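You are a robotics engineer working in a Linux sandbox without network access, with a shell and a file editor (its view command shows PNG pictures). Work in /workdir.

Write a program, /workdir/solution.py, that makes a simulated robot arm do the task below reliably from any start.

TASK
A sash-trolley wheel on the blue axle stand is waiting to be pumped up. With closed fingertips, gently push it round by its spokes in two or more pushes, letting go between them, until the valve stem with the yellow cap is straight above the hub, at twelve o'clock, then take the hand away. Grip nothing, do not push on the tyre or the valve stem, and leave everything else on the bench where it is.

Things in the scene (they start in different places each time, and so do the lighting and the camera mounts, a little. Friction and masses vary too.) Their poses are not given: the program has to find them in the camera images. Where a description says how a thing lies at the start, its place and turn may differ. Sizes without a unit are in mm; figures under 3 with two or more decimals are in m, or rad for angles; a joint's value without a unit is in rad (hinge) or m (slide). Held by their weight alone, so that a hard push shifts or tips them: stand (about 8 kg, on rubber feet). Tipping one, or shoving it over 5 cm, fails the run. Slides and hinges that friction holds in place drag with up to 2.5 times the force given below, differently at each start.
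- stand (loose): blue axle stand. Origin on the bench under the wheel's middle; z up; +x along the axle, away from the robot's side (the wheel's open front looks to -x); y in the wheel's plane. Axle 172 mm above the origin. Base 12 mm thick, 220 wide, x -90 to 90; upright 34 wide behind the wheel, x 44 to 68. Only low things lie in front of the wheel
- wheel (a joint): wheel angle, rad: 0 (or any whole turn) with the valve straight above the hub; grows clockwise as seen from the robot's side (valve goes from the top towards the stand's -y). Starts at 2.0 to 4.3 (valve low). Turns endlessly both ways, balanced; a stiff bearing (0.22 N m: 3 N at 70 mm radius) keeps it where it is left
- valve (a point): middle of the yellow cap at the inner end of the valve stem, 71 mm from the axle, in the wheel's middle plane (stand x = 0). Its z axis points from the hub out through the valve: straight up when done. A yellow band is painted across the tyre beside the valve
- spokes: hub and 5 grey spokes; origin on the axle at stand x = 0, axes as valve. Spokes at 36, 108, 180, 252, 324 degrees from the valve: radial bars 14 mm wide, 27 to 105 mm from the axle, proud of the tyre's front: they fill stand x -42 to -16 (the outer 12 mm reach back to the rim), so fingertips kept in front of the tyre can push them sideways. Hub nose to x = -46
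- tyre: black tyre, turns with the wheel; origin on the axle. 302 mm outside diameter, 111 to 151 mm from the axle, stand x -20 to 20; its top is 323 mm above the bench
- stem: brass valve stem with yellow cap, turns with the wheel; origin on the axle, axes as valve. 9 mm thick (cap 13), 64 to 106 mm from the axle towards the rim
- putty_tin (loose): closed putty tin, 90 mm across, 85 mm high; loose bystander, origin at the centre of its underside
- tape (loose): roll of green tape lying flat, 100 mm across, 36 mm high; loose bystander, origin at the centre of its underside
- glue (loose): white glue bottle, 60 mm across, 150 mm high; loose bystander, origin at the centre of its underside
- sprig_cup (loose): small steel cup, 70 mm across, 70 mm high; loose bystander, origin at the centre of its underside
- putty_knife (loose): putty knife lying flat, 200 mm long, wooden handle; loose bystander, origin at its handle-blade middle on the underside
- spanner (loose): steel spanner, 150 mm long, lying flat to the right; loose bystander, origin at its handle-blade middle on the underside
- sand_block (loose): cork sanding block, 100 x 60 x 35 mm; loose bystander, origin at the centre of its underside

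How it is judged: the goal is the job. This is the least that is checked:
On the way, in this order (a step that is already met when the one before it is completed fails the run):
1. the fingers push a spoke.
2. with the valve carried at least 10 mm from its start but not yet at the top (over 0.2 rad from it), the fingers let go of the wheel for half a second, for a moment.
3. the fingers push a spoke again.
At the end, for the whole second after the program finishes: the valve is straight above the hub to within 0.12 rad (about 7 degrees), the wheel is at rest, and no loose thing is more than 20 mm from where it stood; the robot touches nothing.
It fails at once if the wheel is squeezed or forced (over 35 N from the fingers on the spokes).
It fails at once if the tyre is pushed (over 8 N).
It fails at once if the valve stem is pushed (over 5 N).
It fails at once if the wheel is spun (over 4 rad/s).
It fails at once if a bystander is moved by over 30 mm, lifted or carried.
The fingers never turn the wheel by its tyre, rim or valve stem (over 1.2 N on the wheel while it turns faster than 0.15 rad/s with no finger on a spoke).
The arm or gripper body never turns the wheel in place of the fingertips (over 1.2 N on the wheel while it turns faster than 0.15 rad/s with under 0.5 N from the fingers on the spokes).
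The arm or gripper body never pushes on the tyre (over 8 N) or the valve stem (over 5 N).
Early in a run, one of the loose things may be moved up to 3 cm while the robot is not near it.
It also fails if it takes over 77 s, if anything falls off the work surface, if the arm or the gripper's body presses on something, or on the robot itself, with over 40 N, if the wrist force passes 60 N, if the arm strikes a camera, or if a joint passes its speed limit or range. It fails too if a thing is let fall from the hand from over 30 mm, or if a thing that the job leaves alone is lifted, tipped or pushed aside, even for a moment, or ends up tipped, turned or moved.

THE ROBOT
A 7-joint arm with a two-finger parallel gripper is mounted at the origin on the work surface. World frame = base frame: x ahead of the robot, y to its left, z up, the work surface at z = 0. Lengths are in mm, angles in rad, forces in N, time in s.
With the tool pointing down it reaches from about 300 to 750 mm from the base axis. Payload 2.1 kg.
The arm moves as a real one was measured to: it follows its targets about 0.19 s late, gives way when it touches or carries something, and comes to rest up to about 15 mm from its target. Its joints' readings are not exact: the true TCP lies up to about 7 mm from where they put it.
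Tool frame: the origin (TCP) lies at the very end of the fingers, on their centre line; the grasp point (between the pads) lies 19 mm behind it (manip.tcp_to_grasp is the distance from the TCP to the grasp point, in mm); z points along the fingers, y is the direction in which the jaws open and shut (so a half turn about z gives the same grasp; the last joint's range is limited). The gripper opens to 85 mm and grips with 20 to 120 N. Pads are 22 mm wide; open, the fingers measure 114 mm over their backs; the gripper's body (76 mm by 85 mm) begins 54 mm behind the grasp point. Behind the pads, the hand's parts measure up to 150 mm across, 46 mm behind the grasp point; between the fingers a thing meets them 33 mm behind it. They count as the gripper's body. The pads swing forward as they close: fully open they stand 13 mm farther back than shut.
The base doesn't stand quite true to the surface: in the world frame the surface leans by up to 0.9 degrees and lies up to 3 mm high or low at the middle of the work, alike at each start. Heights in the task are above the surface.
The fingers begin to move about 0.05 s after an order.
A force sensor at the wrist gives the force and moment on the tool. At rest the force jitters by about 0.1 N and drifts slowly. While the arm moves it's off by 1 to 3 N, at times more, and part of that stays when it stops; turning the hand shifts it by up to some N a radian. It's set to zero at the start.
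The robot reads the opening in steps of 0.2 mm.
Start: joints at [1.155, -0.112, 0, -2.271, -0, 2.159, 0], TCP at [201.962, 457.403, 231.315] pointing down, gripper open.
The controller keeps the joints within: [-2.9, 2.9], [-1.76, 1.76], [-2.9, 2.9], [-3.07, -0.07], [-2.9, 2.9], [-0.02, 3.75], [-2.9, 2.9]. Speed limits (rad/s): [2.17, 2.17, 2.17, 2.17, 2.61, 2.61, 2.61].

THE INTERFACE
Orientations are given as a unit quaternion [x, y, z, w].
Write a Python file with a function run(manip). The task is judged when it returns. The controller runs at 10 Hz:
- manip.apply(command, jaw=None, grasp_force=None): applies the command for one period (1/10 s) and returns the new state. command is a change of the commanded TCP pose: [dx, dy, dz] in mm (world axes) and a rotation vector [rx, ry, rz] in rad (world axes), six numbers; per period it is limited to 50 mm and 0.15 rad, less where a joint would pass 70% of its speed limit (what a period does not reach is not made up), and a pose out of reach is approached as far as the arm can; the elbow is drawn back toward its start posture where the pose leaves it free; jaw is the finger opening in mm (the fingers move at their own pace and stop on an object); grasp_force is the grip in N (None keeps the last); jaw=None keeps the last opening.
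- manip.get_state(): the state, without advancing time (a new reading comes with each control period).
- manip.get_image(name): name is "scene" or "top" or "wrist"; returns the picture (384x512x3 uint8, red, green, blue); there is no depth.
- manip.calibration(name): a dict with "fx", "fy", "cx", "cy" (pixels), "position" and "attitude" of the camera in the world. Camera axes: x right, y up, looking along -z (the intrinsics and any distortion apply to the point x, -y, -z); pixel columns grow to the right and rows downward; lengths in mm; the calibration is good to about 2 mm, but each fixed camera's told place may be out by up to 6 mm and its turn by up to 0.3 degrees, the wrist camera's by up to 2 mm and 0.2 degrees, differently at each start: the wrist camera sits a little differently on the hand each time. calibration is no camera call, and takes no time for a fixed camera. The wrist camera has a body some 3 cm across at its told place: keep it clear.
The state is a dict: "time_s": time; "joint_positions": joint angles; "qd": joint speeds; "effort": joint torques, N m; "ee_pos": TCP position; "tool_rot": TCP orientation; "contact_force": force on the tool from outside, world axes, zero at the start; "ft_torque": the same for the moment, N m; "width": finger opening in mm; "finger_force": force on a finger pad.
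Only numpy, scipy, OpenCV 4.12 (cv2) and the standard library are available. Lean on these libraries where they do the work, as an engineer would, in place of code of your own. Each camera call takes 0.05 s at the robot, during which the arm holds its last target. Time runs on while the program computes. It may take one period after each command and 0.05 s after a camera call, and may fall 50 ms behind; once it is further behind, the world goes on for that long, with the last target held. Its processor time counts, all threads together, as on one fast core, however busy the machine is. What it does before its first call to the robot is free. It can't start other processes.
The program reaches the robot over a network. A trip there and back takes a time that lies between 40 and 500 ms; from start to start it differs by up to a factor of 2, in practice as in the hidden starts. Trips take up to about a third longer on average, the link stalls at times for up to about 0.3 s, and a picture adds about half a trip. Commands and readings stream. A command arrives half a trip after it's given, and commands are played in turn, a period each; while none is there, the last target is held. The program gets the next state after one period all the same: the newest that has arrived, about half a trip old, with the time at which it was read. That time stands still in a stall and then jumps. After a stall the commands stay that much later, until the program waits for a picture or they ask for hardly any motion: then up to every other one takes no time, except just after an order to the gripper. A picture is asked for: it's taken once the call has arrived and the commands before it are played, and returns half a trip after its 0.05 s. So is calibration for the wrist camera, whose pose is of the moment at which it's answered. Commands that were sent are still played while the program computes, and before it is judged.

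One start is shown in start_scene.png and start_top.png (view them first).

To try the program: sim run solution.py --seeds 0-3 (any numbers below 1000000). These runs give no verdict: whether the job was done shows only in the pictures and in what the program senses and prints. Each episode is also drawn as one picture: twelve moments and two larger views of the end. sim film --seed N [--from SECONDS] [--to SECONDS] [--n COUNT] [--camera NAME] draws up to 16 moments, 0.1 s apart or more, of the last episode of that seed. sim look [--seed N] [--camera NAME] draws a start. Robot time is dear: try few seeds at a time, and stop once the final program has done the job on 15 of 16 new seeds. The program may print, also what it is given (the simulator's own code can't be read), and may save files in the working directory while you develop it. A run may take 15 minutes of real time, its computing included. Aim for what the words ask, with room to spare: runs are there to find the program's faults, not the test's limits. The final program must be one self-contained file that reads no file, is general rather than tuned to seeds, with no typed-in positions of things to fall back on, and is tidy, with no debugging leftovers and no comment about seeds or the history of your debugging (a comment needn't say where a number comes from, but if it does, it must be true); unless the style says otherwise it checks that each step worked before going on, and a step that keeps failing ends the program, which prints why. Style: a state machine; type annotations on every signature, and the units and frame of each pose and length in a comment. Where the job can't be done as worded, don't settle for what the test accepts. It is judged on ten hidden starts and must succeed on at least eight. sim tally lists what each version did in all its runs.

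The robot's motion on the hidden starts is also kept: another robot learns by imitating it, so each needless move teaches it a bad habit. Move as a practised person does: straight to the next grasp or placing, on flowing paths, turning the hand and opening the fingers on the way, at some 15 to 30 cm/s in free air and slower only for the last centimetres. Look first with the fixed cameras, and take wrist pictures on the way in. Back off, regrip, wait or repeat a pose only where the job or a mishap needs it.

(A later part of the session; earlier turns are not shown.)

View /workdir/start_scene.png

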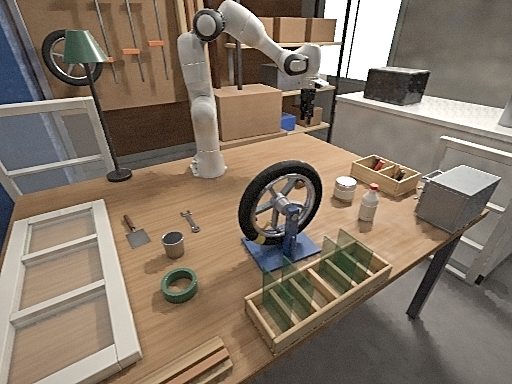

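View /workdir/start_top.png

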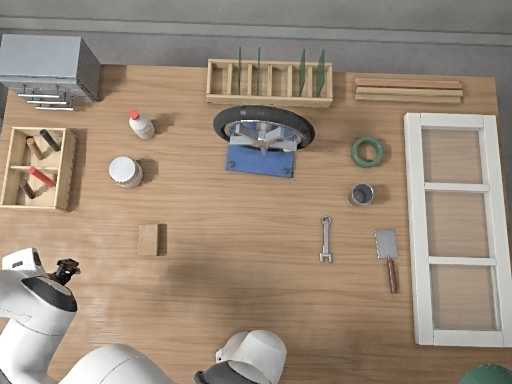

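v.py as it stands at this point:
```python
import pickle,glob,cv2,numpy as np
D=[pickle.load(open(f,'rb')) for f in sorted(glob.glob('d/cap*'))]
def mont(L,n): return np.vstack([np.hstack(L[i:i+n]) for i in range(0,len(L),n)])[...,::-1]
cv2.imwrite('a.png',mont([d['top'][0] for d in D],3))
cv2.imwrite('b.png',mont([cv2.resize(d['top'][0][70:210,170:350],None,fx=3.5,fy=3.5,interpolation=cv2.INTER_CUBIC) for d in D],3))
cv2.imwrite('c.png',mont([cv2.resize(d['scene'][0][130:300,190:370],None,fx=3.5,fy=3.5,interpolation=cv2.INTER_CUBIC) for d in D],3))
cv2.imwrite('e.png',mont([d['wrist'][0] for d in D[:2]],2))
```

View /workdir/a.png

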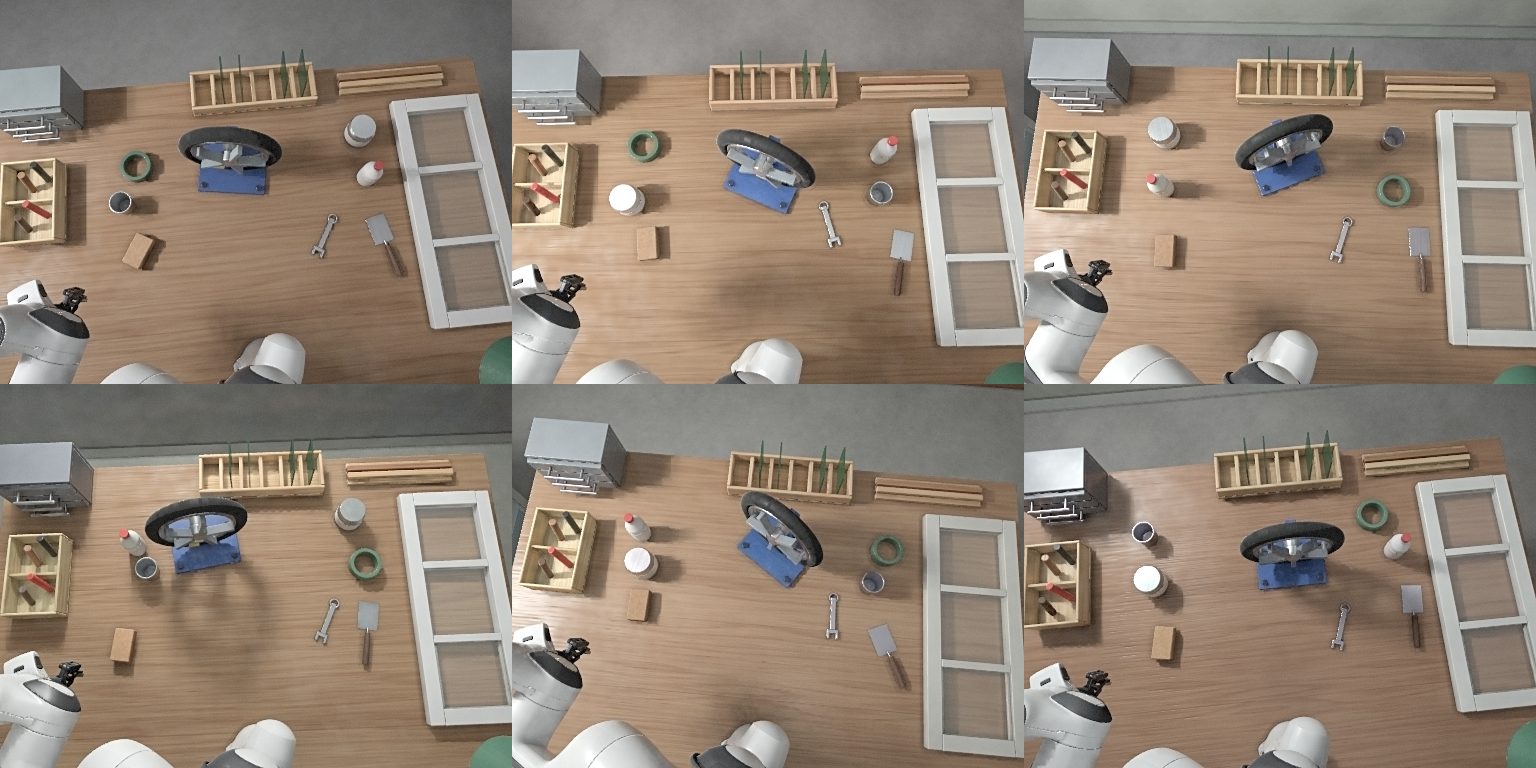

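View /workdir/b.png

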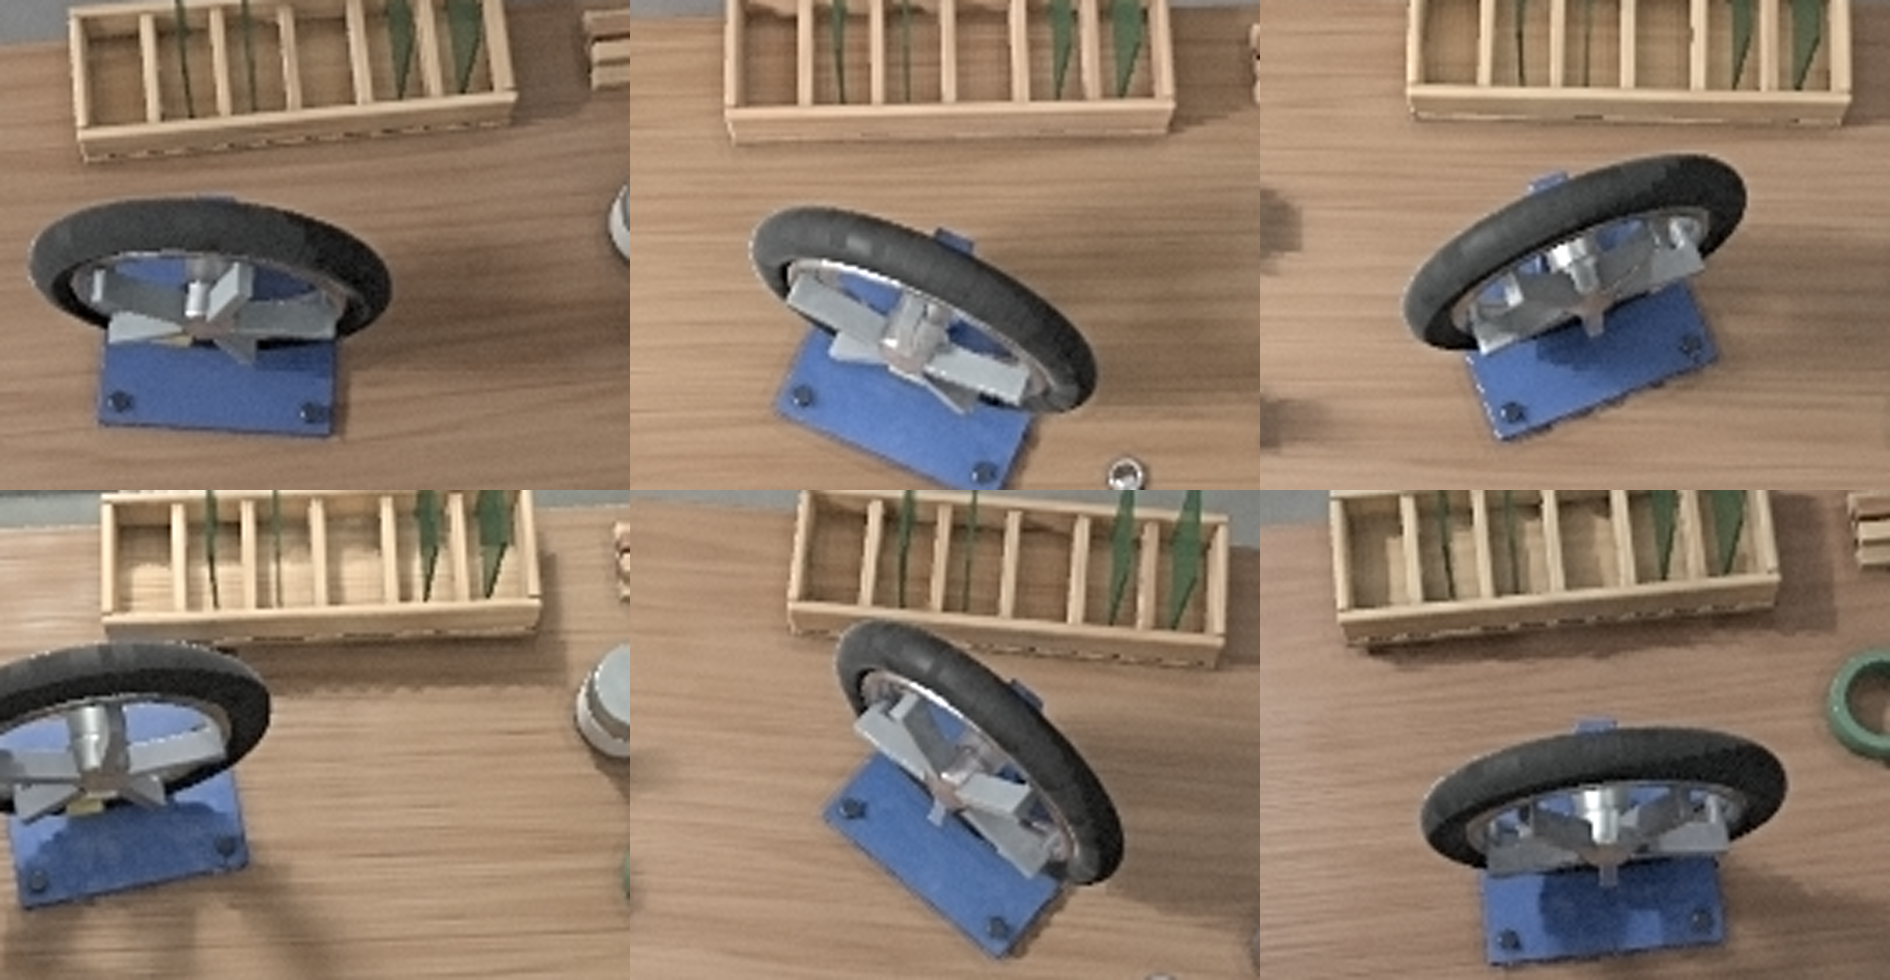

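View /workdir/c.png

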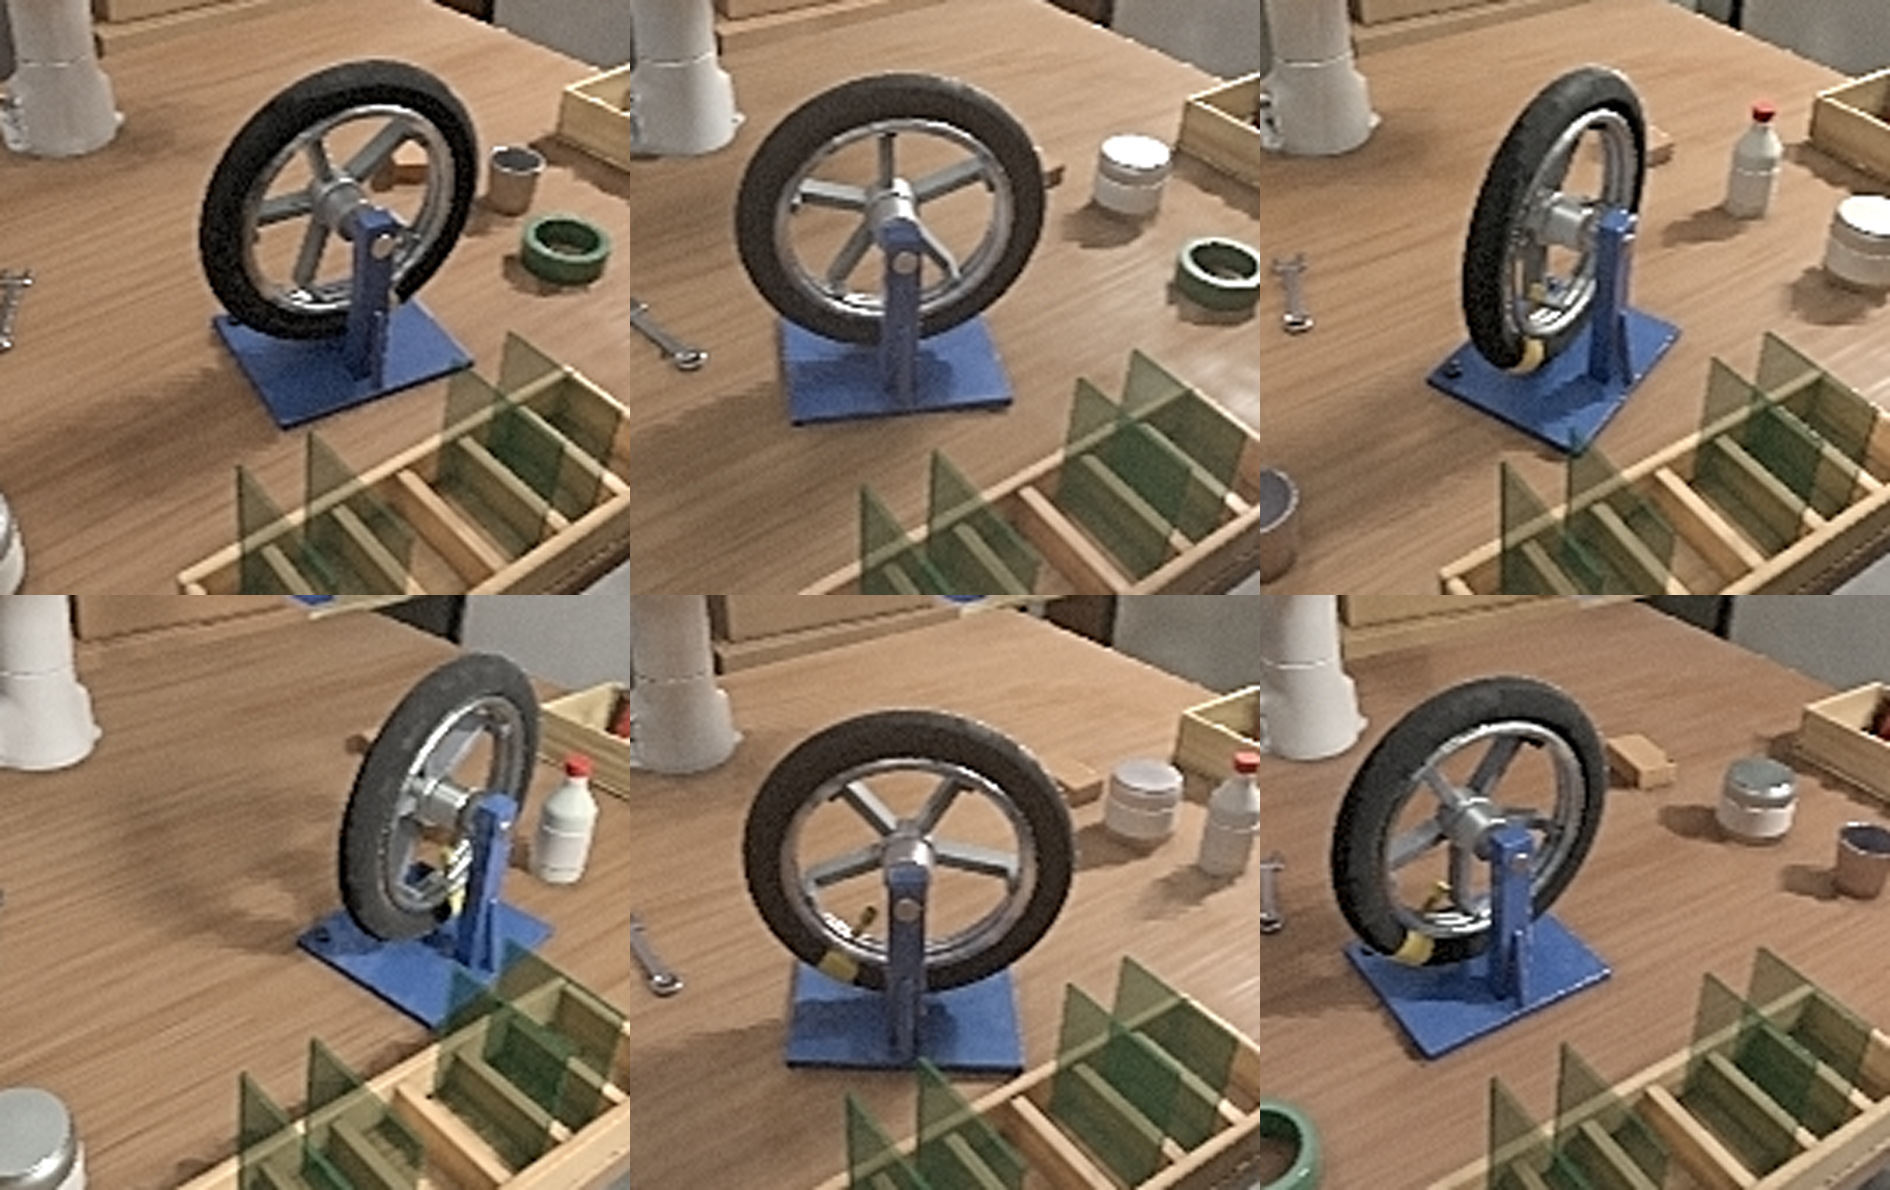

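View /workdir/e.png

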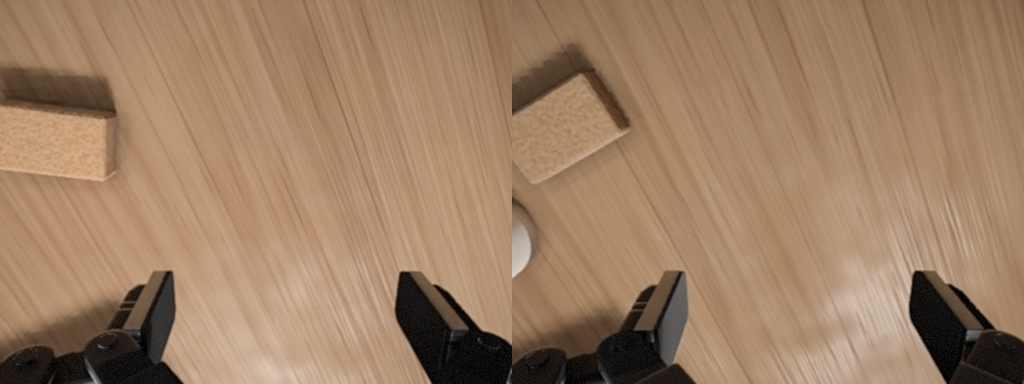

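```bash
cd /workdir; cat > kin.py <<'E'
import numpy as np,pickle,glob
from scipy.spatial.transform import Rotation as R
from scipy.optimize import least_squares
DH=[(0,333,0),(0,0,-np.pi/2),(0,316,np.pi/2),(82.5,0,np.pi/2),(-82.5,384,-np.pi/2),(0,0,np.pi/2),(88,107,np.pi/2)]
def fk(q):
    T=np.eye(4)
    for (a,d,al),t in zip(DH,q):
        c,s,ca,sa=np.cos(t),np.sin(t),np.cos(al),np.sin(al)
        T=T@np.array([[c,-s,0,a],[s*ca,c*ca,-sa,-d*sa],[s*sa,c*sa,ca,d*ca],[0,0,0,1]])
    return T
d=pickle.load(open(sorted(glob.glob('d/cap*'))[0],'rb'));s=d['s']
T=np.eye(4);T[:3,:3]=R.from_quat(s['tool_rot']).as_matrix();T[:3,3]=s['ee_pos']
E=np.linalg.inv(fk(s['joint_positions']))@T
if __name__=='__main__':
    np.set_printoptions(precision=3,suppress=True)
    print(E,T)
    c=d['wrist'][1];C=np.eye(4);C[:3,:3]=R.from_quat(c['attitude']).as_matrix();C[:3,3]=c['position'];print(np.linalg.inv(T)@C)
    for x,z in[(420,250),(480,250),(480,200),(580,180),(580,250),(640,180),(640,250),(700,200)]:
        for tilt in (45,55,65):
            t=np.radians(tilt)
            def f(v):
                T=fk([0,v[0],0,v[1],0,v[2],0])@E
                return [T[0,3]-x,T[2,3]-z,100*(np.arctan2(T[0,2],-T[2,2])-t)]
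            print(x,z,tilt,least_squares(f,[0,-2.2,3]).x)
E
python3 kin.py
cat > co.py <<'E'
import numpy as np,cv2
from scipy.spatial.transform import Rotation as R
from scipy.optimize import minimize
from scipy.ndimage import map_coordinates
def proj(c,P):
    p=(P-c['position'])@R.from_quat(c['attitude']).as_matrix()
    return np.stack([c['cx']+c['fx']*p[...,0]/-p[...,2],c['cy']+c['fy']*p[...,1]/p[...,2]],-1)
def back(c,uv,z):
    d=R.from_quat(c['attitude']).apply(np.c_[(uv[:,0]-c['cx'])/c['fx'],-(uv[:,1]-c['cy'])/c['fy'],-np.ones(len(uv))])
    return c['position']+d*((z-c['position'][2])/d[:,2:])
def masks(im):
    h=cv2.cvtColor(cv2.GaussianBlur(im,(3,3),0),cv2.COLOR_RGB2HSV)
    blue=cv2.inRange(h,(100,80,30),(125,255,255))>0
    ch=h[...,1].astype(float)*h[...,2]/255
    return blue,(ch<22)&(h[...,2]<110)
def coarse(V):
    M=[masks(im) for im,c in V]
    n,l,st,ce=cv2.connectedComponentsWithStats(M[0][0].astype(np.uint8))
    k=1+np.argmax(st[1:,4]); p=back(V[0][1],ce[k:k+1],12)[0]
    a=np.linspace(-2.2,2.2,40); ring=np.c_[0*a,131*np.sin(a),172+131*np.cos(a)]
    t=np.linspace(-1,1,12);o=np.ones(12);sq=np.r_[np.c_[t,o],np.c_[t,-o],np.c_[o,t],np.c_[-o,t]]
    inn=np.c_[sq*[84,104],np.full(48,12)];out=np.c_[sq*[98,118],np.full(48,9)]
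    P=np.r_[ring,inn,out]
    S=[(cv2.GaussianBlur(b.astype(np.float32),(0,0),1.5),cv2.GaussianBlur(k.astype(np.float32),(0,0),4)) for b,k in M]
    def sc(X):
        X=np.atleast_2d(X);c,s=np.cos(X[:,2:]),np.sin(X[:,2:])
        W=np.stack([X[:,:1]+c*P[:,0]-s*P[:,1],X[:,1:2]+s*P[:,0]+c*P[:,1],P[:,2]+0*c],-1);r=0
        for (im,cal),(b,k) in zip(V,S):
            uv=proj(cal,W);g=np.moveaxis(uv[...,::-1],-1,0)
            B=map_coordinates(b,g[:,:,40:],order=1)
            r=r+map_coordinates(k,g[:,:,:40],order=1).mean(1)+B[:,:48].mean(1)-B[:,48:].mean(1)
        return r
    G=np.array([(p[0]+d*np.cos(y)-e*np.sin(y),p[1]+d*np.sin(y)+e*np.cos(y),y) for y in np.arange(-1,1.01,.1) for d in (15,30,45,60) for e in(-15,0,15)])
    x0=G[np.argmax(sc(G))]
    r=minimize(lambda x:-sc(x)[0],x0,method='Nelder-Mead',options=dict(initial_simplex=x0+np.r_[np.zeros((1,3)),np.diag([8,8,.06])],xatol=.2,fatol=1e-3))
    return r.x,-r.fun,P
if __name__=='__main__':
    import pickle,glob,time
    L=[]
    for f in sorted(glob.glob('d/cap*')):
        d=pickle.load(open(f,'rb'));t=time.time();x,s,P=coarse([d['top'],d['scene']]);print(x,s,time.time()-t)
        W=R.from_euler('z',x[2]).apply(P)+[x[0],x[1],0];o=[]
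        for n in('top','scene'):
            im=cv2.resize(d[n][0],None,fx=2,fy=2);uv=proj(d[n][1],W)*2+.5
            for u in uv:cv2.circle(im,tuple(np.round(u).astype(int)),1,(255,0,0),-1)
            m=uv.mean(0).astype(int);o.append(im[m[1]-160:m[1]+140,m[0]-150:m[0]+150])
        L.append(np.vstack(o))
    cv2.imwrite('a.png',np.hstack(L)[...,::-1])
E
python3 co.py
```

View /workdir/a.png

```text
[[  1.    0.   -0.   -0. ]
 [ -0.    1.   -0.   -0. ]
 [ -0.    0.    1.  173.4]
 [  0.    0.    0.    1. ]] [[  0.404   0.915   0.    202.084]
 [  0.915  -0.404   0.001 457.678]
 [  0.001   0.     -1.    231.708]
 [  0.      0.      0.      1.   ]]
[[  -0.      -0.951   -0.308  -80.234]
 [  -1.       0.       0.      10.469]
 [   0.       0.308   -0.951 -141.804]
 [   0.       0.       0.       1.   ]]
420 250 45 [-0.754 -3.174  3.206]
420 250 55 [-0.608 -3.263  3.615]
420 250 65 [-0.257 -3.275  4.152]
480 250 45 [-0.469 -2.996  3.312]
480 250 55 [-0.343 -3.076  3.693]
480 250 65 [-0.104 -3.094  4.124]
480 200 45 [-0.265 -3.016  3.536]
480 200 55 [-0.08  -3.061  3.941]
480 200 65 [ 0.185 -3.042  4.362]
580 180 45 [ 0.063 -2.704  3.552]
580 180 55 [ 0.19  -2.746  3.896]
580 180 65 [ 0.364 -2.734  4.233]
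580 250 45 [-0.146 -2.692  3.331]
580 250 55 [-0.057 -2.767  3.671]
580 250 65 [ 0.096 -2.792  4.022]
640 180 45 [ 0.19  -2.51   3.485]
640 180 55 [ 0.29  -2.557  3.807]
640 180 65 [ 0.433 -2.553  4.12 ]
640 250 45 [ 0.013 -2.499  3.297]
640 250 55 [ 0.085 -2.576  3.62 ]
640 250 65 [ 0.208 -2.603  3.945]
700 200 45 [ 0.269 -2.305  3.36 ]
700 200 55 [ 0.343 -2.366  3.669]
700 200 65 [ 0.459 -2.376  3.969]
[ 6.28280050e+02  4.67677193e+01 -1.51648730e-01] 2.189723014831543 0.022778749465942383
[ 5.86048940e+02 -1.89111668e+01 -4.38887511e-01] 2.019529342651367 0.018227338790893555
[ 6.16592277e+02 -4.59508081e+00  4.13080897e-01] 2.2188360691070557 0.01801466941833496
[6.55241832e+02 1.52040300e+02 1.76757599e-01] 2.2888457775115967 0.015009164810180664
[ 6.32817349e+02 -3.18327815e+01 -6.22148828e-01] 2.0813794136047363 0.01574850082397461
[ 5.71260096e+02 -6.06078205e+01  1.05978684e-02] 2.4546961784362793 0.015741825103759766
```

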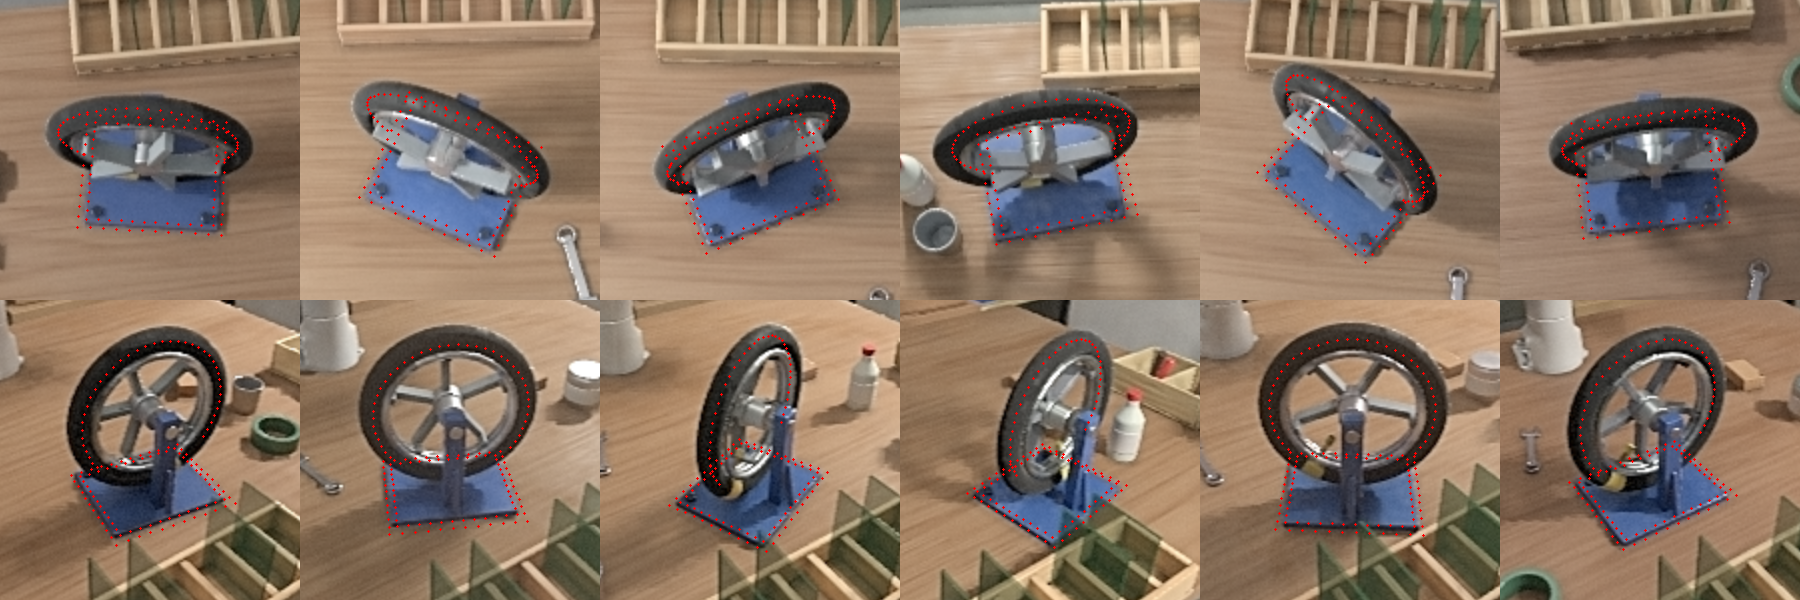

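```bash
cd /workdir; sed '/^if __name__/,$d' co.py > t1.py; cat >> t1.py <<'E'
import pickle,time
def run(m):
    V=[(m.get_image(n),m.calibration(n)) for n in('top','scene')]
    x,s,_=coarse(V); S=R.from_euler('z',x[2]); hub=np.array([x[0],x[1],172])
    rel=x[2]-np.arctan2(x[1],x[0])
    def att(t): return S*R.from_euler('x',-0.7*rel)*R.from_euler('y',-t)*R.from_euler('x',np.pi)
    st=m.get_state(); cur=[st['ee_pos'].copy(),R.from_quat(st['tool_rot'])]; log=[];ims=[]
    def go(p,r):
        s=m.apply(np.r_[p-cur[0],(r*cur[1].inv()).as_rotvec()],jaw=0,grasp_force=20);cur[:]=p,r;log.append((p,r.as_quat(),s))
    def mv(p,r,T):
        p0,r0=cur;w=(r*r0.inv()).as_rotvec()
        for u in np.linspace(0,1,int(T*10)+1)[1:]:
            u=.5-.5*np.cos(np.pi*u);go(p0+(p-p0)*u,R.from_rotvec(w*u)*r0)
    def hold(n):
        for i in range(n):go(*cur)
    def pic():
        im=m.get_image('wrist');s=m.get_state();ims.append((im,m.calibration('wrist'),s,m.get_state()))
    W=lambda d,r,a:hub+S.apply([d,-r*np.sin(a),r*np.cos(a)])
    mv(W(-90,118,0),att(.7),2.8);hold(2);pic();hold(5);pic()
    mv(W(-70,75,-1),att(.785),1);hold(6);pic()
    for u in np.linspace(0,1,21):go(W(-70,75,-np.cos(np.pi*u)),cur[1])
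    hold(8);pic()
    print(x,rel,log[-1][2]['joint_positions'])
    pickle.dump(dict(V=V,x=x,log=log,ims=ims),open('d/t1_%d.pkl'%x[0],'wb'))
E
sim run t1.py --seeds 2-5; cat > v.py <<'E'
import pickle,glob,cv2,numpy as np
from scipy.spatial.transform import Rotation as R
np.set_printoptions(precision=2,suppress=True,linewidth=200)
D=[pickle.load(open(f,'rb')) for f in sorted(glob.glob('d/t1*'))]
def mont(L,n): return np.vstack([np.hstack(L[i:i+n]) for i in range(0,len(L),n)])[...,::-1]
cv2.imwrite('a.png',mont([i[0] for d in D for i in d['ims'][1:]],3))
for d in D[:3:2]:
    print(d['x'])
    for p,q,s in d['log'][::2]: print('%.2f'%s['time_s'],p,s['ee_pos']-p,np.degrees((R.from_quat(s['tool_rot'])*R.from_quat(q).inv()).as_rotvec()),s['joint_positions'],s['contact_force'])
    for im,c,s,s2 in d['ims']: print(s['time_s'],s2['time_s'],s['ee_pos'],s2['ee_pos'],R.from_quat(s2['tool_rot']).inv().apply(c['position']-s2['ee_pos']),s['width'])
E
python3 v.py; python3 -c "import matplotlib"
```

View /workdir/a.png

```text
seed 2: ran (10.63 s)
  peaks (forces smoothed over 0.04 s; joint_speed as a share of its limit): {'wrist_N': 1.02, 'joint_speed': 0.68}
  printed:
    [ 6.28321680e+02  4.63464959e+01 -1.51304934e-01] -0.22493396075700378 [-0.04983651 -0.19119476 -0.08280248 -2.78772321 -0.34029121  3.37508409
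      0.4413348 ]
seed 3: ran (10.9 s)
  peaks (forces smoothed over 0.04 s; joint_speed as a share of its limit): {'wrist_N': 0.89, 'joint_speed': 0.51}
  printed:
    [ 6.16552041e+02 -4.63959159e+00  4.13446693e-01] 0.4209716118963507 [ 1.28216166 -0.31914633 -1.57135984 -2.67951247 -0.19497378  3.41100561
     -0.73656697]
seed 4: ran (11.12 s)
  peaks (forces smoothed over 0.04 s; joint_speed as a share of its limit): {'wrist_N': 1.0, 'joint_speed': 0.7}
  printed:
    [ 6.32821432e+02 -3.18912665e+01 -6.20919430e-01] -0.5705666634275663 [-1.14398274 -0.35327019  1.03462089 -2.84615239 -0.29909262  3.51785609
      1.11348158]
seed 5: ran (11.27 s)
  peaks (forces smoothed over 0.04 s; joint_speed as a share of its limit): {'wrist_N': 2.65, 'joint_speed': 0.69}
  printed:
    [ 5.71199791e+02 -6.07752376e+01  1.14353677e-02] 0.11743582899665336 [ 0.10042442 -0.21944235 -0.60719286 -2.84412624 -0.7220212   3.43644846
      0.19746592]
seed 2 drawn, picture: /workdir/pics/film_10_2.png
seed 3 drawn, picture: /workdir/pics/film_10_3.png
seed 4 drawn, picture: /workdir/pics/film_10_4.png
seed 5 drawn, picture: /workdir/pics/film_10_5.png
4 run
[571.2  -60.78   0.01]
0.60 [202.96 456.04 231.89] [-0.87  1.63 -0.18] [-0.06  0.12  0.19] [ 1.15 -0.11 -0.   -2.27  0.    2.16  0.  ] [ 0.01 -0.05 -0.03]
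0.81 [209.92 443.1  233.34] [-7.8  14.56 -1.64] [-0.54  1.06  1.71] [ 1.15 -0.11 -0.   -2.27  0.    2.16 -0.  ] [-0.25  0.2  -0.23]
1.00 [223.48 417.86 236.18] [-18.58  36.91  -5.58] [-1.58  2.99  4.24] [ 1.15 -0.11 -0.   -2.27  0.    2.16  0.  ] [-0.48  0.95  0.64]
1.19 [242.96 381.6  240.25] [-27.05  59.12 -10.57] [-2.75  5.15  6.53] [ 1.13 -0.14 -0.02 -2.31 -0.01  2.17  0.01] [-0.77  1.08  0.22]
1.40 [267.4  336.13 245.35] [-30.76  74.91 -12.31] [-3.55  6.37  8.12] [ 1.1  -0.21 -0.03 -2.39 -0.05  2.2   0.05] [ 0.35 -0.27 -0.14]
1.60 [295.55 283.72 251.23] [-34.17  86.41 -12.52] [-4.15  7.35  9.44] [ 1.04 -0.32 -0.05 -2.49 -0.11  2.24  0.09] [ 0.27  1.14 -0.78]
1.79 [326.02 227.02 257.59] [-37.43  94.81 -12.82] [-4.57  8.27 10.54] [ 0.96 -0.43 -0.07 -2.59 -0.17  2.28  0.13] [-0.74 -1.4  -0.09]
1.98 [357.27 168.85 264.12] [-40.32  99.17 -13.04] [-4.71  8.99 11.34] [ 0.85 -0.55 -0.09 -2.69 -0.24  2.33  0.15] [-0.17 -0.33  0.93]
2.21 [387.74 112.15 270.48] [-37.21  89.74 -11.86] [-4.18  8.52 10.57] [ 0.71 -0.68 -0.13 -2.79 -0.32  2.39  0.17] [-0.45  0.72  0.44]
2.41 [415.9   59.75 276.36] [-35.81  81.65 -10.86] [-3.64  7.91  9.89] [ 0.57 -0.75 -0.18 -2.86 -0.39  2.48  0.17] [-1.01 -1.6  -0.29]
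2.60 [440.33  14.27 281.46] [-35.3   73.83  -9.71] [-3.14  7.09  9.13] [ 0.44 -0.78 -0.24 -2.89 -0.45  2.57  0.17] [ 0.46 -0.41  0.52]
2.81 [459.81 -21.99 285.53] [-32.14  59.89  -5.51] [-2.41  5.43  7.7 ] [ 0.33 -0.78 -0.3  -2.91 -0.5   2.67  0.17] [ 0.18 -0.22  0.32]
3.01 [473.37 -47.23 288.36] [-28.43  45.01  -3.06] [-1.58  3.8   5.94] [ 0.25 -0.75 -0.34 -2.91 -0.54  2.78  0.18] [ 0.11 -1.28  0.09]
3.21 [480.33 -60.17 289.82] [-22.64  29.05  -4.15] [-0.7   2.49  3.87] [ 0.19 -0.7  -0.37 -2.9  -0.55  2.87  0.18] [-0.02 -0.9   0.62]
3.41 [481.21 -61.8  290.  ] [-12.64  11.65  -3.1 ] [-0.13  1.32  1.73] [ 0.15 -0.65 -0.38 -2.88 -0.55  2.92  0.19] [-0.96 -0.53 -0.2 ]
3.94 [481.21 -61.8  290.  ] [-5.56  2.57 -4.57] [-0.17  0.96  0.77] [ 0.14 -0.61 -0.38 -2.87 -0.55  2.95  0.19] [-0.39 -0.37 -0.07]
4.13 [481.21 -61.8  290.  ] [-5.51  2.46 -4.47] [-0.17  0.94  0.76] [ 0.14 -0.61 -0.38 -2.87 -0.55  2.95  0.19] [-0.63 -0.19 -0.24]
4.33 [481.21 -61.8  290.  ] [-5.42  1.75 -4.1 ] [-0.23  0.87  0.68] [ 0.13 -0.61 -0.38 -2.87 -0.55  2.95  0.19] [-0.52 -0.16 -0.05]
4.86 [483.05 -55.76 282.6 ] [-6.98 -4.76  3.62] [-0.48  1.29  0.55] [ 0.12 -0.61 -0.37 -2.87 -0.55  2.95  0.19] [-0.15 -0.2   0.06]
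5.06 [487.87 -39.92 263.23] [ -9.56 -18.92  23.49] [-0.73  2.06  0.63] [ 0.11 -0.6  -0.35 -2.87 -0.55  2.97  0.19] [-0.41 -0.21  0.36]
5.26 [493.82 -20.35 239.29] [-10.   -27.46  40.17] [-0.86  2.2   0.61] [ 0.06 -0.55 -0.28 -2.88 -0.55  3.05  0.23] [ 0.01 -0.64  0.35]
5.45 [498.64  -4.52 219.92] [ -9.61 -25.03  41.05] [-1.    1.88  0.35] [-0.08 -0.47 -0.1  -2.91 -0.55  3.19  0.3 ] [-0.45  0.03 -0.91]
5.66 [500.48   1.53 212.52] [ -6.53 -14.18  23.97] [-1.65  1.44  0.62] [-0.34 -0.39  0.2  -2.92 -0.53  3.34  0.37] [-0.94 -0.04 -0.85]
5.86 [500.48   1.53 212.52] [-2.99 -4.33  6.22] [-1.01  1.21  0.37] [-0.53 -0.34  0.43 -2.93 -0.46  3.42  0.37] [-0.4   0.02 -0.18]
6.06 [500.48   1.53 212.52] [-2.07 -1.94  1.25] [-0.46  1.22  0.13] [-0.57 -0.32  0.48 -2.93 -0.44  3.44  0.37] [-0.19 -0.13 -0.49]
6.26 [500.48   1.53 212.52] [-1.84 -1.95  1.46] [-0.37  1.16  0.06] [-0.57 -0.32  0.48 -2.93 -0.44  3.44  0.37] [-0.32 -0.27 -0.26]
6.78 [500.49   1.03 213.3 ] [-1.83 -1.45  0.7 ] [-0.37  1.15  0.05] [-0.57 -0.32  0.48 -2.93 -0.44  3.44  0.37] [-0.44 -0.13 -0.3 ]
6.97 [500.54  -3.25 219.15] [-1.88  2.83 -5.15] [-0.37  1.15  0.05] [-0.57 -0.32  0.48 -2.93 -0.44  3.44  0.37] [-0.62 -0.24 -0.28]
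7.18 [500.65 -12.86 229.02] [ -1.73   9.59 -13.88] [-0.16  1.02 -0.32] [-0.56 -0.32  0.47 -2.93 -0.44  3.44  0.37] [-2.96  1.26 -1.49]
7.38 [500.83 -28.69 239.4 ] [ -2.06  20.02 -18.93] [ 0.27  0.56 -0.02] [-0.5  -0.32  0.37 -2.93 -0.48  3.44  0.37] [-0.33 -0.15 -0.42]
7.58 [501.07 -49.89 246.08] [ -1.74  27.22 -17.28] [0.14 0.42 0.28] [-0.4  -0.32  0.21 -2.91 -0.55  3.42  0.37] [-0.63 -0.13 -0.71]
7.78 [501.34 -73.26 246.08] [-0.74 30.97 -6.46] [0.22 0.25 0.  ] [-0.27 -0.34  0.01 -2.89 -0.64  3.38  0.37] [-0.35 -0.28  0.1 ]
7.98 [501.58 -94.47 239.4 ] [-0.92 30.96  5.9 ] [ 0.8   0.06 -0.68] [-0.15 -0.34 -0.18 -2.88 -0.69  3.36  0.36] [-0.33  0.   -0.11]
8.10 [ 501.76 -110.3   229.02] [-2.13 33.54 17.25] [ 0.87 -0.09 -0.88] [-0.1  -0.34 -0.27 -2.87 -0.7   3.35  0.33] [-0.41 -0.14 -0.11]
8.38 [ 501.87 -119.9   219.15] [-6.99 15.97 19.41] [ 0.72  0.52 -1.34] [-0.01 -0.32 -0.43 -2.87 -0.72  3.35  0.27] [-0.62 -0.7  -0.92]
8.57 [ 501.92 -124.18  213.3 ] [-7.31 11.96 18.41] [ 0.74  0.79 -1.3 ] [ 0.02 -0.3  -0.49 -2.86 -0.72  3.37  0.25] [0.13 0.43 0.04]
8.78 [ 501.93 -124.68  212.52] [-7.49  3.48  9.77] [ 0.79  0.84 -1.26] [ 0.06 -0.26 -0.55 -2.85 -0.72  3.4   0.22] [ 0.11 -0.3  -0.13]
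8.97 [ 501.93 -124.68  212.52] [-6.91 -0.81  2.37] [ 0.71  1.01 -1.13] [ 0.08 -0.23 -0.58 -2.85 -0.72  3.43  0.21] [-0.5  -0.45 -0.29]
9.18 [ 501.93 -124.68  212.52] [-5.86 -1.24 -0.08] [ 0.57  1.13 -0.89] [ 0.09 -0.22 -0.6  -2.85 -0.72  3.44  0.2 ] [-0.31 -0.13 -0.04]
9.28 [ 501.93 -124.68  212.52] [-5.59 -1.09 -0.05] [ 0.52  1.12 -0.78] [ 0.09 -0.22 -0.6  -2.84 -0.72  3.44  0.2 ] [-0.37 -0.18 -0.01]
3.6833 3.8417 [475.06 -58.85 285.88] [475.61 -59.24 285.42] [ -80.23   10.46 -141.8 ] 0.0
4.5417 4.6583 [475.94 -60.45 286.27] [476.02 -60.52 286.32] [ -80.23   10.47 -141.8 ] 0.0
6.45 6.5833 [498.66  -0.42 214.  ] [498.66  -0.42 214.  ] [ -80.23   10.47 -141.8 ] 0.0
9.7917 9.8917 [ 496.4  -125.28  211.84] [ 496.4  -125.15  211.75] [ -80.23   10.47 -141.8 ] 0.0
[628.32  46.35  -0.15]
0.46 [203.15 456.43 231.89] [-1.06  1.25 -0.18] [-0.09  0.1   0.23] [ 1.15 -0.11 -0.   -2.27 -0.    2.16  0.  ] [ 0.05  0.03 -0.06]
0.67 [211.55 446.52 233.34] [-9.17 11.03 -1.64] [-0.81  0.94  2.06] [ 1.15 -0.11 -0.   -2.27 -0.    2.16 -0.  ] [-0.17  0.27 -0.12]
0.86 [227.93 427.19 236.17] [-20.3   26.7   -5.45] [-2.23  2.64  4.81] [ 1.15 -0.11 -0.01 -2.27 -0.    2.16  0.  ] [ 0.05  0.36 -0.17]
1.06 [251.48 399.42 240.24] [-28.14  42.04  -9.68] [-3.28  4.28  6.98] [ 1.13 -0.14 -0.02 -2.31 -0.01  2.19  0.02] [-0.63  0.12  0.07]
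1.27 [281.   364.61 245.35] [-31.89  51.73 -10.98] [-4.05  5.1   8.56] [ 1.08 -0.2  -0.04 -2.38 -0.04  2.24  0.07] [-1.15 -0.14 -0.13]
1.47 [315.02 324.48 251.23] [-35.46  58.39 -11.25] [-4.63  5.73  9.89] [ 1.02 -0.28 -0.06 -2.46 -0.09  2.3   0.13] [ 0.1   0.28 -0.92]
1.67 [351.84 281.06 257.59] [-37.75  61.39 -11.48] [-4.96  6.17 10.76] [ 0.94 -0.37 -0.08 -2.55 -0.14  2.37  0.19] [-1.03  0.2  -0.51]
1.87 [389.6  236.53 264.12] [-38.89  61.09 -11.47] [-4.98  6.33 11.13] [ 0.83 -0.44 -0.1  -2.63 -0.2   2.45  0.25] [-0.2  -0.77 -0.03]
2.07 [426.41 193.11 270.48] [-38.94  57.96 -10.99] [-4.74  6.16 11.  ] [ 0.71 -0.5  -0.12 -2.69 -0.25  2.54  0.31] [ 0.16 -0.94 -0.67]
2.27 [460.44 152.98 276.36] [-37.65  52.52 -10.01] [-4.31  5.68 10.34] [ 0.59 -0.52 -0.13 -2.73 -0.29  2.65  0.37] [ 0.19 -0.88 -0.29]
2.45 [489.96 118.16 281.46] [-38.26  48.03  -7.85] [-3.97  5.16  9.79] [ 0.48 -0.52 -0.13 -2.75 -0.32  2.74  0.42] [-0.91 -0.74 -0.21]
2.67 [513.5   90.4  285.53] [-32.64  34.13  -3.  ] [-2.93  3.81  7.56] [ 0.36 -0.5  -0.13 -2.76 -0.34  2.84  0.47] [-1.39 -0.62 -0.24]
2.86 [529.89  71.07 288.36] [-29.33  23.69  -4.25] [-2.13  3.04  5.81] [ 0.27 -0.47 -0.12 -2.76 -0.35  2.93  0.52] [-1.12 -0.58 -0.58]
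3.07 [538.29  61.16 289.82] [-21.36  11.5   -4.78] [-1.25  2.1   3.38] [ 0.19 -0.43 -0.09 -2.75 -0.36  2.99  0.56] [-1.   -0.65 -0.28]
3.27 [539.35  59.91 290.  ] [-11.27   0.97  -3.89] [-0.59  1.26  1.25] [ 0.14 -0.4  -0.07 -2.73 -0.36  3.02  0.59] [-0.89 -0.97 -0.19]
3.69 [539.35  59.91 290.  ] [-6.6  -1.28 -4.44] [-0.63  1.    0.66] [ 0.11 -0.38 -0.04 -2.72 -0.36  3.03  0.6 ] [-0.85 -0.49  0.07]
3.89 [539.35  59.91 290.  ] [-6.54 -1.23 -4.35] [-0.68  0.98  0.67] [ 0.11 -0.38 -0.04 -2.72 -0.36  3.03  0.6 ] [-0.87 -0.44 -0.01]
4.08 [539.35  59.91 290.  ] [-6.43 -1.4  -4.21] [-0.83  0.93  0.66] [ 0.1  -0.38 -0.03 -2.72 -0.36  3.03  0.6 ] [-0.78 -0.71 -0.06]
4.49 [542.15  65.58 282.6 ] [-9.04 -7.23  3.39] [-0.95  1.31  0.72] [ 0.09 -0.38 -0.02 -2.72 -0.35  3.04  0.6 ] [-0.77 -0.36  0.23]
4.71 [549.47  80.43 263.23] [-13.97 -18.4   21.4 ] [-0.89  1.93  0.92] [ 0.06 -0.37  0.02 -2.72 -0.35  3.06  0.61] [-0.99 -1.39  0.74]
4.90 [558.52  98.77 239.29] [-17.3  -24.26  34.48] [-0.78  2.18  0.65] [-0.09 -0.33  0.19 -2.72 -0.38  3.13  0.69] [-1.08 -0.58  0.13]
5.11 [565.84 113.62 219.92] [-20.81 -28.93  33.81] [-0.85  2.81  0.42] [-0.34 -0.28  0.44 -2.72 -0.44  3.21  0.79] [-0.89 -1.25 -1.  ]
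5.31 [568.63 119.29 212.52] [-17.26 -27.3   30.7 ] [-1.    2.27  0.18] [-0.6  -0.27  0.71 -2.71 -0.46  3.27  0.85] [-1.2  -0.4  -0.43]
5.50 [568.63 119.29 212.52] [-12.25 -18.4   18.59] [-1.36  1.79  0.66] [-0.83 -0.27  0.96 -2.7  -0.46  3.32  0.88] [-1.46 -0.12 -0.72]
5.70 [568.63 119.29 212.52] [-10.58 -16.88  13.54] [-1.06  1.8   0.32] [-0.91 -0.27  1.04 -2.7  -0.44  3.34  0.88] [-0.7  -0.68 -0.11]
5.90 [568.63 119.29 212.52] [ -9.86 -15.74  14.07] [-0.54  1.71 -0.18] [-0.91 -0.27  1.05 -2.7  -0.41  3.34  0.87] [-1.09 -0.37 -0.04]
6.38 [568.56 118.79 213.3 ] [ -8.18 -16.67  14.79] [-0.57  1.52 -0.39] [-0.91 -0.27  1.06 -2.7  -0.38  3.34  0.84] [-0.94 -0.52 -0.23]
6.58 [567.91 114.56 219.15] [ -6.84 -13.13   9.81] [-0.62  1.42 -0.43] [-0.91 -0.27  1.06 -2.7  -0.36  3.34  0.83] [-0.86 -0.7  -0.74]
6.78 [566.47 105.06 229.02] [-3.67 -4.5   7.7 ] [-0.52  0.73 -0.18] [-0.86 -0.27  1.   -2.7  -0.35  3.34  0.81] [-0.7  -0.24 -0.83]
6.97 [564.08  89.41 239.4 ] [ 0.13  3.74 10.38] [-0.37  0.07 -0.23] [-0.73 -0.27  0.86 -2.7  -0.35  3.32  0.79] [-1.06 -0.52 -0.37]
7.18 [560.88  68.45 246.08] [ 1.93  9.98 15.79] [-0.16 -0.05 -0.45] [-0.55 -0.27  0.65 -2.71 -0.35  3.3   0.74] [-0.92 -0.23  0.14]
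7.38 [557.36  45.35 246.08] [ 3.08 14.33 22.85] [ 0.06  0.01 -0.55] [-0.38 -0.27  0.44 -2.72 -0.35  3.28  0.69] [-1.12 -0.11  0.36]
7.58 [554.16  24.38 239.4 ] [ 2.49 10.87 30.5 ] [ 0.1   0.22 -0.68] [-0.25 -0.27  0.25 -2.74 -0.35  3.28  0.62] [-0.51 -0.67  0.62]
7.78 [551.78   8.73 229.02] [-0.15  4.33 34.53] [-0.12  0.97 -0.97] [-0.16 -0.27  0.11 -2.75 -0.35  3.28  0.56] [-1.23 -0.09 -0.52]
7.98 [550.33  -0.76 219.15] [-2.87 -4.11 34.27] [-0.16  1.35 -1.06] [-0.11 -0.25  0.02 -2.77 -0.35  3.3   0.52] [-1.13 -0.57  0.22]
8.17 [549.68  -4.99 213.3 ] [-4.51 -9.72 30.01] [-0.13  1.45 -0.96] [-0.09 -0.23 -0.03 -2.78 -0.35  3.34  0.49] [-0.79 -1.14 -0.33]
8.38 [549.61  -5.49 212.52] [ -5.34 -14.45  22.03] [-0.15  1.55 -0.74] [-0.08 -0.2  -0.05 -2.79 -0.35  3.37  0.47] [-1.17 -0.55 -0.51]
8.58 [549.61  -5.49 212.52] [ -5.22 -15.06  18.73] [-0.22  1.62 -0.46] [-0.07 -0.19 -0.07 -2.79 -0.35  3.37  0.46] [-0.94 -0.58 -0.62]
8.78 [549.61  -5.49 212.52] [ -5.17 -14.28  18.64] [-0.31  1.61 -0.22] [-0.06 -0.19 -0.07 -2.79 -0.35  3.38  0.45] [-0.89 -0.65 -0.18]
8.97 [549.61  -5.49 212.52] [ -4.95 -14.12  18.83] [-0.35  1.59 -0.12] [-0.05 -0.19 -0.08 -2.79 -0.35  3.38  0.45] [-0.66 -0.65 -0.12]
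3.5083 3.5917 [532.54  58.05 285.55] [532.74  58.36 285.5 ] [ -80.23   10.53 -141.82] 0.0
4.2333 4.3 [533.01  58.4  285.89] [533.04  58.36 285.93] [ -80.23   10.47 -141.8 ] 0.0
6.1083 6.175 [559.85 102.65 227.59] [560.13 102.36 227.85] [ -80.24   10.47 -141.8 ] 0.0
9.2417 9.3 [545.09 -19.52 231.71] [545.17 -19.47 231.77] [ -80.23   10.47 -141.8 ] 0.0
Traceback (most recent call last):
  File "<string>", line 1, in <module>
    import matplotlib
ModuleNotFoundError: No module named 'matplotlib'
```

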